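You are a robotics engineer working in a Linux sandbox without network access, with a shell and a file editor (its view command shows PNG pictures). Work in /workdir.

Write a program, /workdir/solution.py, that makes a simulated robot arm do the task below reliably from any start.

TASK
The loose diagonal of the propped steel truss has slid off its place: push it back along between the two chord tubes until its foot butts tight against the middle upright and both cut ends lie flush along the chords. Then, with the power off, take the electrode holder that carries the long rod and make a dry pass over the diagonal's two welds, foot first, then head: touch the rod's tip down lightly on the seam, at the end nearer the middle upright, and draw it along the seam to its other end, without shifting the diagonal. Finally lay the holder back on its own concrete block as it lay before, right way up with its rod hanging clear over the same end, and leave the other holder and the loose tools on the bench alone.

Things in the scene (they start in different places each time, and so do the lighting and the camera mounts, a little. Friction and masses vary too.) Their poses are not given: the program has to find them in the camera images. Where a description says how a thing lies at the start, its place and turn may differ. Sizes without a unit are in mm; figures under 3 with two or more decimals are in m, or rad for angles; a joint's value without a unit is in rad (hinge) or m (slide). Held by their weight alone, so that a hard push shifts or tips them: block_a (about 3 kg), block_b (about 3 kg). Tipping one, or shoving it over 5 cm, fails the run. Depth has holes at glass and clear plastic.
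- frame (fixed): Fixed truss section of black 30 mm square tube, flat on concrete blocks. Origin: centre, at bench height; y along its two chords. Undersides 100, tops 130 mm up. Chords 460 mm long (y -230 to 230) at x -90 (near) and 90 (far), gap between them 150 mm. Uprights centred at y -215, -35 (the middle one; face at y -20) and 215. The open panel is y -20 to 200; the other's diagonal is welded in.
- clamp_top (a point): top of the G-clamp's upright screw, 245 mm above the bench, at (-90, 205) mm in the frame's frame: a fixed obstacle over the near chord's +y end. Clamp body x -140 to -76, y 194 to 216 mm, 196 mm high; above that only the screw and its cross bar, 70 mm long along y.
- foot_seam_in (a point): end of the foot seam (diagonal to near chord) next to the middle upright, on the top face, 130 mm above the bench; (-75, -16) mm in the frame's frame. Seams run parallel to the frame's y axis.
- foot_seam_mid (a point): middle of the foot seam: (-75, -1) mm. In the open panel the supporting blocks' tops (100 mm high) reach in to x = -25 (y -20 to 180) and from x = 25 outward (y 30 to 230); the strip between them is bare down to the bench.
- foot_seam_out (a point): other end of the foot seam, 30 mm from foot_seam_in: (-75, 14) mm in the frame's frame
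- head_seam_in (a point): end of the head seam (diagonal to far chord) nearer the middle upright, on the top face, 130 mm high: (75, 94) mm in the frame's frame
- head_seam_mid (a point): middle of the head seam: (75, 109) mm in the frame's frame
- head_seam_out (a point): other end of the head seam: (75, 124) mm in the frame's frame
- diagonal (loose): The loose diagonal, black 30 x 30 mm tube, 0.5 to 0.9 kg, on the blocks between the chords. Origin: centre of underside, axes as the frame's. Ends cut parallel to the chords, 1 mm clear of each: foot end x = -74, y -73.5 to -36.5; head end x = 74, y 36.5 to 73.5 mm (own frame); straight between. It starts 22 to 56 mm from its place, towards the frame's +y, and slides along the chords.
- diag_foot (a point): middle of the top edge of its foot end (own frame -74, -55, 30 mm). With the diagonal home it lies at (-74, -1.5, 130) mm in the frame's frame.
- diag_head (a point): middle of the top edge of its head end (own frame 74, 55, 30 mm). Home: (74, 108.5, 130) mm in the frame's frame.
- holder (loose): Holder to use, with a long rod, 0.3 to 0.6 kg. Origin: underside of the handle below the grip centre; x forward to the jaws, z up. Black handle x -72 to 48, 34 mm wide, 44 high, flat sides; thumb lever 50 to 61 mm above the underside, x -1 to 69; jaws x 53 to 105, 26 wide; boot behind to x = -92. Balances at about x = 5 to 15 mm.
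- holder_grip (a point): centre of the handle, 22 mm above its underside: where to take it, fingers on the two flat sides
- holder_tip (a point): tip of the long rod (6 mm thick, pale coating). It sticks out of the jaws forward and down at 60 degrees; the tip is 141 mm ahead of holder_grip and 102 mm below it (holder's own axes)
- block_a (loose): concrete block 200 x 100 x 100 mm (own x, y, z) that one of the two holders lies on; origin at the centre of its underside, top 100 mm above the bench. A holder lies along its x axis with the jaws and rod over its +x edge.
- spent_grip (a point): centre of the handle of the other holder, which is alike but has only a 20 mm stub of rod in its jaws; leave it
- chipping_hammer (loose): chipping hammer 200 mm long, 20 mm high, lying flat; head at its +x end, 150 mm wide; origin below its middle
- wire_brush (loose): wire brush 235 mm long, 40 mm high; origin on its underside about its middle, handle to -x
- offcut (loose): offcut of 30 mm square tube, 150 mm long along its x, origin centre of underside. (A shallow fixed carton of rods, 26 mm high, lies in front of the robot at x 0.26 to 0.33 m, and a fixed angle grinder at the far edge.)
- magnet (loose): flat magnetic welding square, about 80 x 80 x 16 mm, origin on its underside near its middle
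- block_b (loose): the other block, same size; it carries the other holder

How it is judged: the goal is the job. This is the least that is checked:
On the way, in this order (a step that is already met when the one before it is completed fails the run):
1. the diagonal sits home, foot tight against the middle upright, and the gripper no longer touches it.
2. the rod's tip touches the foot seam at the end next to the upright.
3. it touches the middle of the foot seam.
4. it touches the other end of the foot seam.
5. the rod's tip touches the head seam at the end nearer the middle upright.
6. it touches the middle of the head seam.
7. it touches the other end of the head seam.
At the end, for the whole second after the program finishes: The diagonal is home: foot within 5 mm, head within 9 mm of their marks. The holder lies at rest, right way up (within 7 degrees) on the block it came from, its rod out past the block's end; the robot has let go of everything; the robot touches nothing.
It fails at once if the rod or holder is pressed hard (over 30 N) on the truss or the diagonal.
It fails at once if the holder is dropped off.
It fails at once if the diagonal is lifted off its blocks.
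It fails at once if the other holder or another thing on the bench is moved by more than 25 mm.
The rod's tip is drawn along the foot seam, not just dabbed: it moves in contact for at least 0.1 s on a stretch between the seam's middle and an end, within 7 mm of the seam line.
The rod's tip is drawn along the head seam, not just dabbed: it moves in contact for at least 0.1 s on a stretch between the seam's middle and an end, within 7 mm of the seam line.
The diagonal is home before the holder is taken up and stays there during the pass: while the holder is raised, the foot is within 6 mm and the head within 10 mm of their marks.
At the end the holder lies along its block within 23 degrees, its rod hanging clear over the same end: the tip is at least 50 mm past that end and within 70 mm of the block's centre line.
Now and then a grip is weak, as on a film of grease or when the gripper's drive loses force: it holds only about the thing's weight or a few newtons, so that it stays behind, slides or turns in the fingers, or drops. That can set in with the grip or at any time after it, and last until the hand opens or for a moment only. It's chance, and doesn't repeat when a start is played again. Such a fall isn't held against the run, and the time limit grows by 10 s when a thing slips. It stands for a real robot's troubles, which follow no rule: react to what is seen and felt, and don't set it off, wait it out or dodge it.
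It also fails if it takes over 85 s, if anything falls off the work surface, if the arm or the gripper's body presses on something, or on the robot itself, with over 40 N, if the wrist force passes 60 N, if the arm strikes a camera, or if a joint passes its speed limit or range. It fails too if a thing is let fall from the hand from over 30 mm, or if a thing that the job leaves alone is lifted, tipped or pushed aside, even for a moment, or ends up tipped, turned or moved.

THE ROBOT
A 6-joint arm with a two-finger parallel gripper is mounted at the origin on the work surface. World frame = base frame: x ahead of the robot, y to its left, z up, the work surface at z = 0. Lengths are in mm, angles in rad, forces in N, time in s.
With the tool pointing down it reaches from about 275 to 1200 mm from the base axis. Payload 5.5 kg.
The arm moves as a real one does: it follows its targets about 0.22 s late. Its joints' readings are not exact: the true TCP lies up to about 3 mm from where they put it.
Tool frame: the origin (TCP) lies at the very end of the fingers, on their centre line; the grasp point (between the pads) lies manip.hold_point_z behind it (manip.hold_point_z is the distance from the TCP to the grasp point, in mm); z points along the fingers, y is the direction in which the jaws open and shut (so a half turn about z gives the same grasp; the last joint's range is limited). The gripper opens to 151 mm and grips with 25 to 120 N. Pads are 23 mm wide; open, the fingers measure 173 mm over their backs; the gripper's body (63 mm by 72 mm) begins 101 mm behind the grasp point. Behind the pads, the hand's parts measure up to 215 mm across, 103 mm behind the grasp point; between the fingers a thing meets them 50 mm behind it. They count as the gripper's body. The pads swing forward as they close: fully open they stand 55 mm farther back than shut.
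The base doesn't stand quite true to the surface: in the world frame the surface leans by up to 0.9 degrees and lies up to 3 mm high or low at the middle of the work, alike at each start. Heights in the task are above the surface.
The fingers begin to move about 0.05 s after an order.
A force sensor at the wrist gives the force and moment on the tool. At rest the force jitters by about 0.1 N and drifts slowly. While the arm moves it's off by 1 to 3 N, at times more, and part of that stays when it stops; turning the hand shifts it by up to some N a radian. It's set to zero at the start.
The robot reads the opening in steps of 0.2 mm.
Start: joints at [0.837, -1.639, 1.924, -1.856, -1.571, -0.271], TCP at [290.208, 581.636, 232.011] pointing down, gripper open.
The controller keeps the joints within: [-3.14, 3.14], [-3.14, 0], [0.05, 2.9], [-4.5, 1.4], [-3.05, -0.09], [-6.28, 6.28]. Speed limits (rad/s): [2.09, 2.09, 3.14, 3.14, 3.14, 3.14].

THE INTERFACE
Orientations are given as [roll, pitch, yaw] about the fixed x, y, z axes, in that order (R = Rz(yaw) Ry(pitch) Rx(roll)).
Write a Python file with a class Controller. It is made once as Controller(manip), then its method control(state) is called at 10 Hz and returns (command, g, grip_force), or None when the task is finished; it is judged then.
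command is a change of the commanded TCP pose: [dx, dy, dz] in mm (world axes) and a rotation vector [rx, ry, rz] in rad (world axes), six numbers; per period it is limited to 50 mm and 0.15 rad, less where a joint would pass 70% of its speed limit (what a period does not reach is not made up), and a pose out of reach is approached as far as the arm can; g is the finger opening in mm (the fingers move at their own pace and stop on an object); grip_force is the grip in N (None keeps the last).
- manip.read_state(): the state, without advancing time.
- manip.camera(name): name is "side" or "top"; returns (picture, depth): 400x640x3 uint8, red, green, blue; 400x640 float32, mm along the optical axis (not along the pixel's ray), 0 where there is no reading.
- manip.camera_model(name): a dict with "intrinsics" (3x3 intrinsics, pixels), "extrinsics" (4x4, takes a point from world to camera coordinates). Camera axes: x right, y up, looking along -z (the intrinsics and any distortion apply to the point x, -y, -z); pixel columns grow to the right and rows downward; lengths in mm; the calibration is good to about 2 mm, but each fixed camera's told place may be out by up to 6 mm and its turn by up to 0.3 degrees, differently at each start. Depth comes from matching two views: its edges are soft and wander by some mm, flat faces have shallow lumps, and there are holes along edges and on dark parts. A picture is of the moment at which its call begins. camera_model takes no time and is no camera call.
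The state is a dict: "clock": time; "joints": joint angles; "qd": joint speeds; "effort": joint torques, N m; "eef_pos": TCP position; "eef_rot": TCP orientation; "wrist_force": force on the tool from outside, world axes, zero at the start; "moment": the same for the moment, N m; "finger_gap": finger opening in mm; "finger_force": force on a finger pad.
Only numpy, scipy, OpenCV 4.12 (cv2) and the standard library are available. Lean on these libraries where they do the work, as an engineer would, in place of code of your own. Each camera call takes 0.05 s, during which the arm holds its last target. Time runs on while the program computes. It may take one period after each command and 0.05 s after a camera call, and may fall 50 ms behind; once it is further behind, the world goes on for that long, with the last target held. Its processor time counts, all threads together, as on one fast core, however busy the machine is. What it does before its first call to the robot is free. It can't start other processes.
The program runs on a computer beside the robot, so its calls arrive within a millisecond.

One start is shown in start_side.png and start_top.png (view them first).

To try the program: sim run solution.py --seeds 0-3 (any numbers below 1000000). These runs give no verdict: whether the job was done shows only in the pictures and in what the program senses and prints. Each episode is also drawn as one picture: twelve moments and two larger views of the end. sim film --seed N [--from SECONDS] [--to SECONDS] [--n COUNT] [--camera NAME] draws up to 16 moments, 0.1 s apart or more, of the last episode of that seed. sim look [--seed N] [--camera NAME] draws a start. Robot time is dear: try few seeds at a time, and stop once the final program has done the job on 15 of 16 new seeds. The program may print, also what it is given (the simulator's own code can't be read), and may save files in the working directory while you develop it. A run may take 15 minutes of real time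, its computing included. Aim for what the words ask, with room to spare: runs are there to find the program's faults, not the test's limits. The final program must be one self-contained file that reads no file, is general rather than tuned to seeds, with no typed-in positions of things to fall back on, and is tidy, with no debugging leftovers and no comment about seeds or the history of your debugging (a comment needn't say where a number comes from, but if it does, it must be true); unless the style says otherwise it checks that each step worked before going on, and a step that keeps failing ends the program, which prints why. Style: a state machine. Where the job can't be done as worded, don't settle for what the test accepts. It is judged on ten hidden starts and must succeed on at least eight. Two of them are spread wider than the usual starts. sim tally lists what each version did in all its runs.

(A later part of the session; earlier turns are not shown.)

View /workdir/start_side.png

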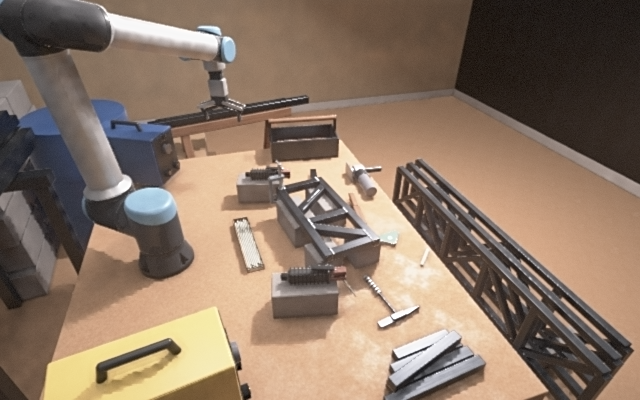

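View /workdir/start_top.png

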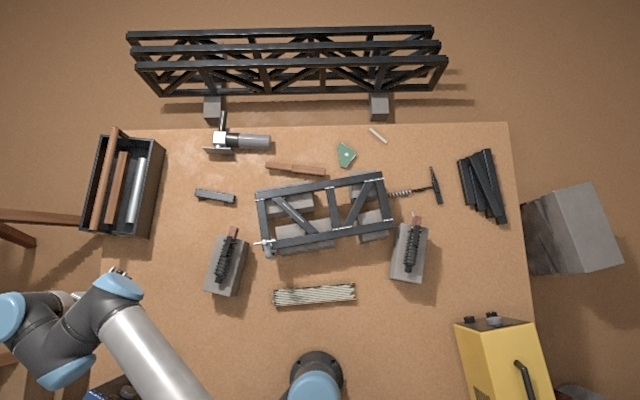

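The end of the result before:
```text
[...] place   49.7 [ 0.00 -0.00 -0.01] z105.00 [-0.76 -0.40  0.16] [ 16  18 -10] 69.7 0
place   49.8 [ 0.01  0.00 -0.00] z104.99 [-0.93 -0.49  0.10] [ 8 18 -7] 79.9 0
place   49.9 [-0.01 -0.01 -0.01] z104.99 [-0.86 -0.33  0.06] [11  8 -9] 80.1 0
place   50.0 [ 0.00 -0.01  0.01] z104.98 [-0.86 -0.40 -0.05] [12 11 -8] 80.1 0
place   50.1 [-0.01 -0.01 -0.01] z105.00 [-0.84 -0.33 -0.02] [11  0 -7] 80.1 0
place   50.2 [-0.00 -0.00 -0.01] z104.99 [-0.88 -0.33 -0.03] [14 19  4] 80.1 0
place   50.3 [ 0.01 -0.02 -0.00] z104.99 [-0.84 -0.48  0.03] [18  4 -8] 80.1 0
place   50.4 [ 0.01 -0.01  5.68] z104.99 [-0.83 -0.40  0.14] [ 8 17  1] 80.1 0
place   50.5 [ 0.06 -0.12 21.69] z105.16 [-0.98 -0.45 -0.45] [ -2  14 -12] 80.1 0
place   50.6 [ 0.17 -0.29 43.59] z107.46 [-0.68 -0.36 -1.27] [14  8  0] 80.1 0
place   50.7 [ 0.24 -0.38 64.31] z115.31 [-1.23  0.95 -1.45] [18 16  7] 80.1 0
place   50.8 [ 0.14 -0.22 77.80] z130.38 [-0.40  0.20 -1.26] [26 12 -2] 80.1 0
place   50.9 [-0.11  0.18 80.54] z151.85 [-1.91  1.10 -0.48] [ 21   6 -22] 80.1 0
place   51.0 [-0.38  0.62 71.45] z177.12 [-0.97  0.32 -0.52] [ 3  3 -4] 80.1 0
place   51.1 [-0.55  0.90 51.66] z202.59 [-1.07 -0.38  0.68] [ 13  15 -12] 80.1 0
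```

View /workdir/pics/film_13_0.png

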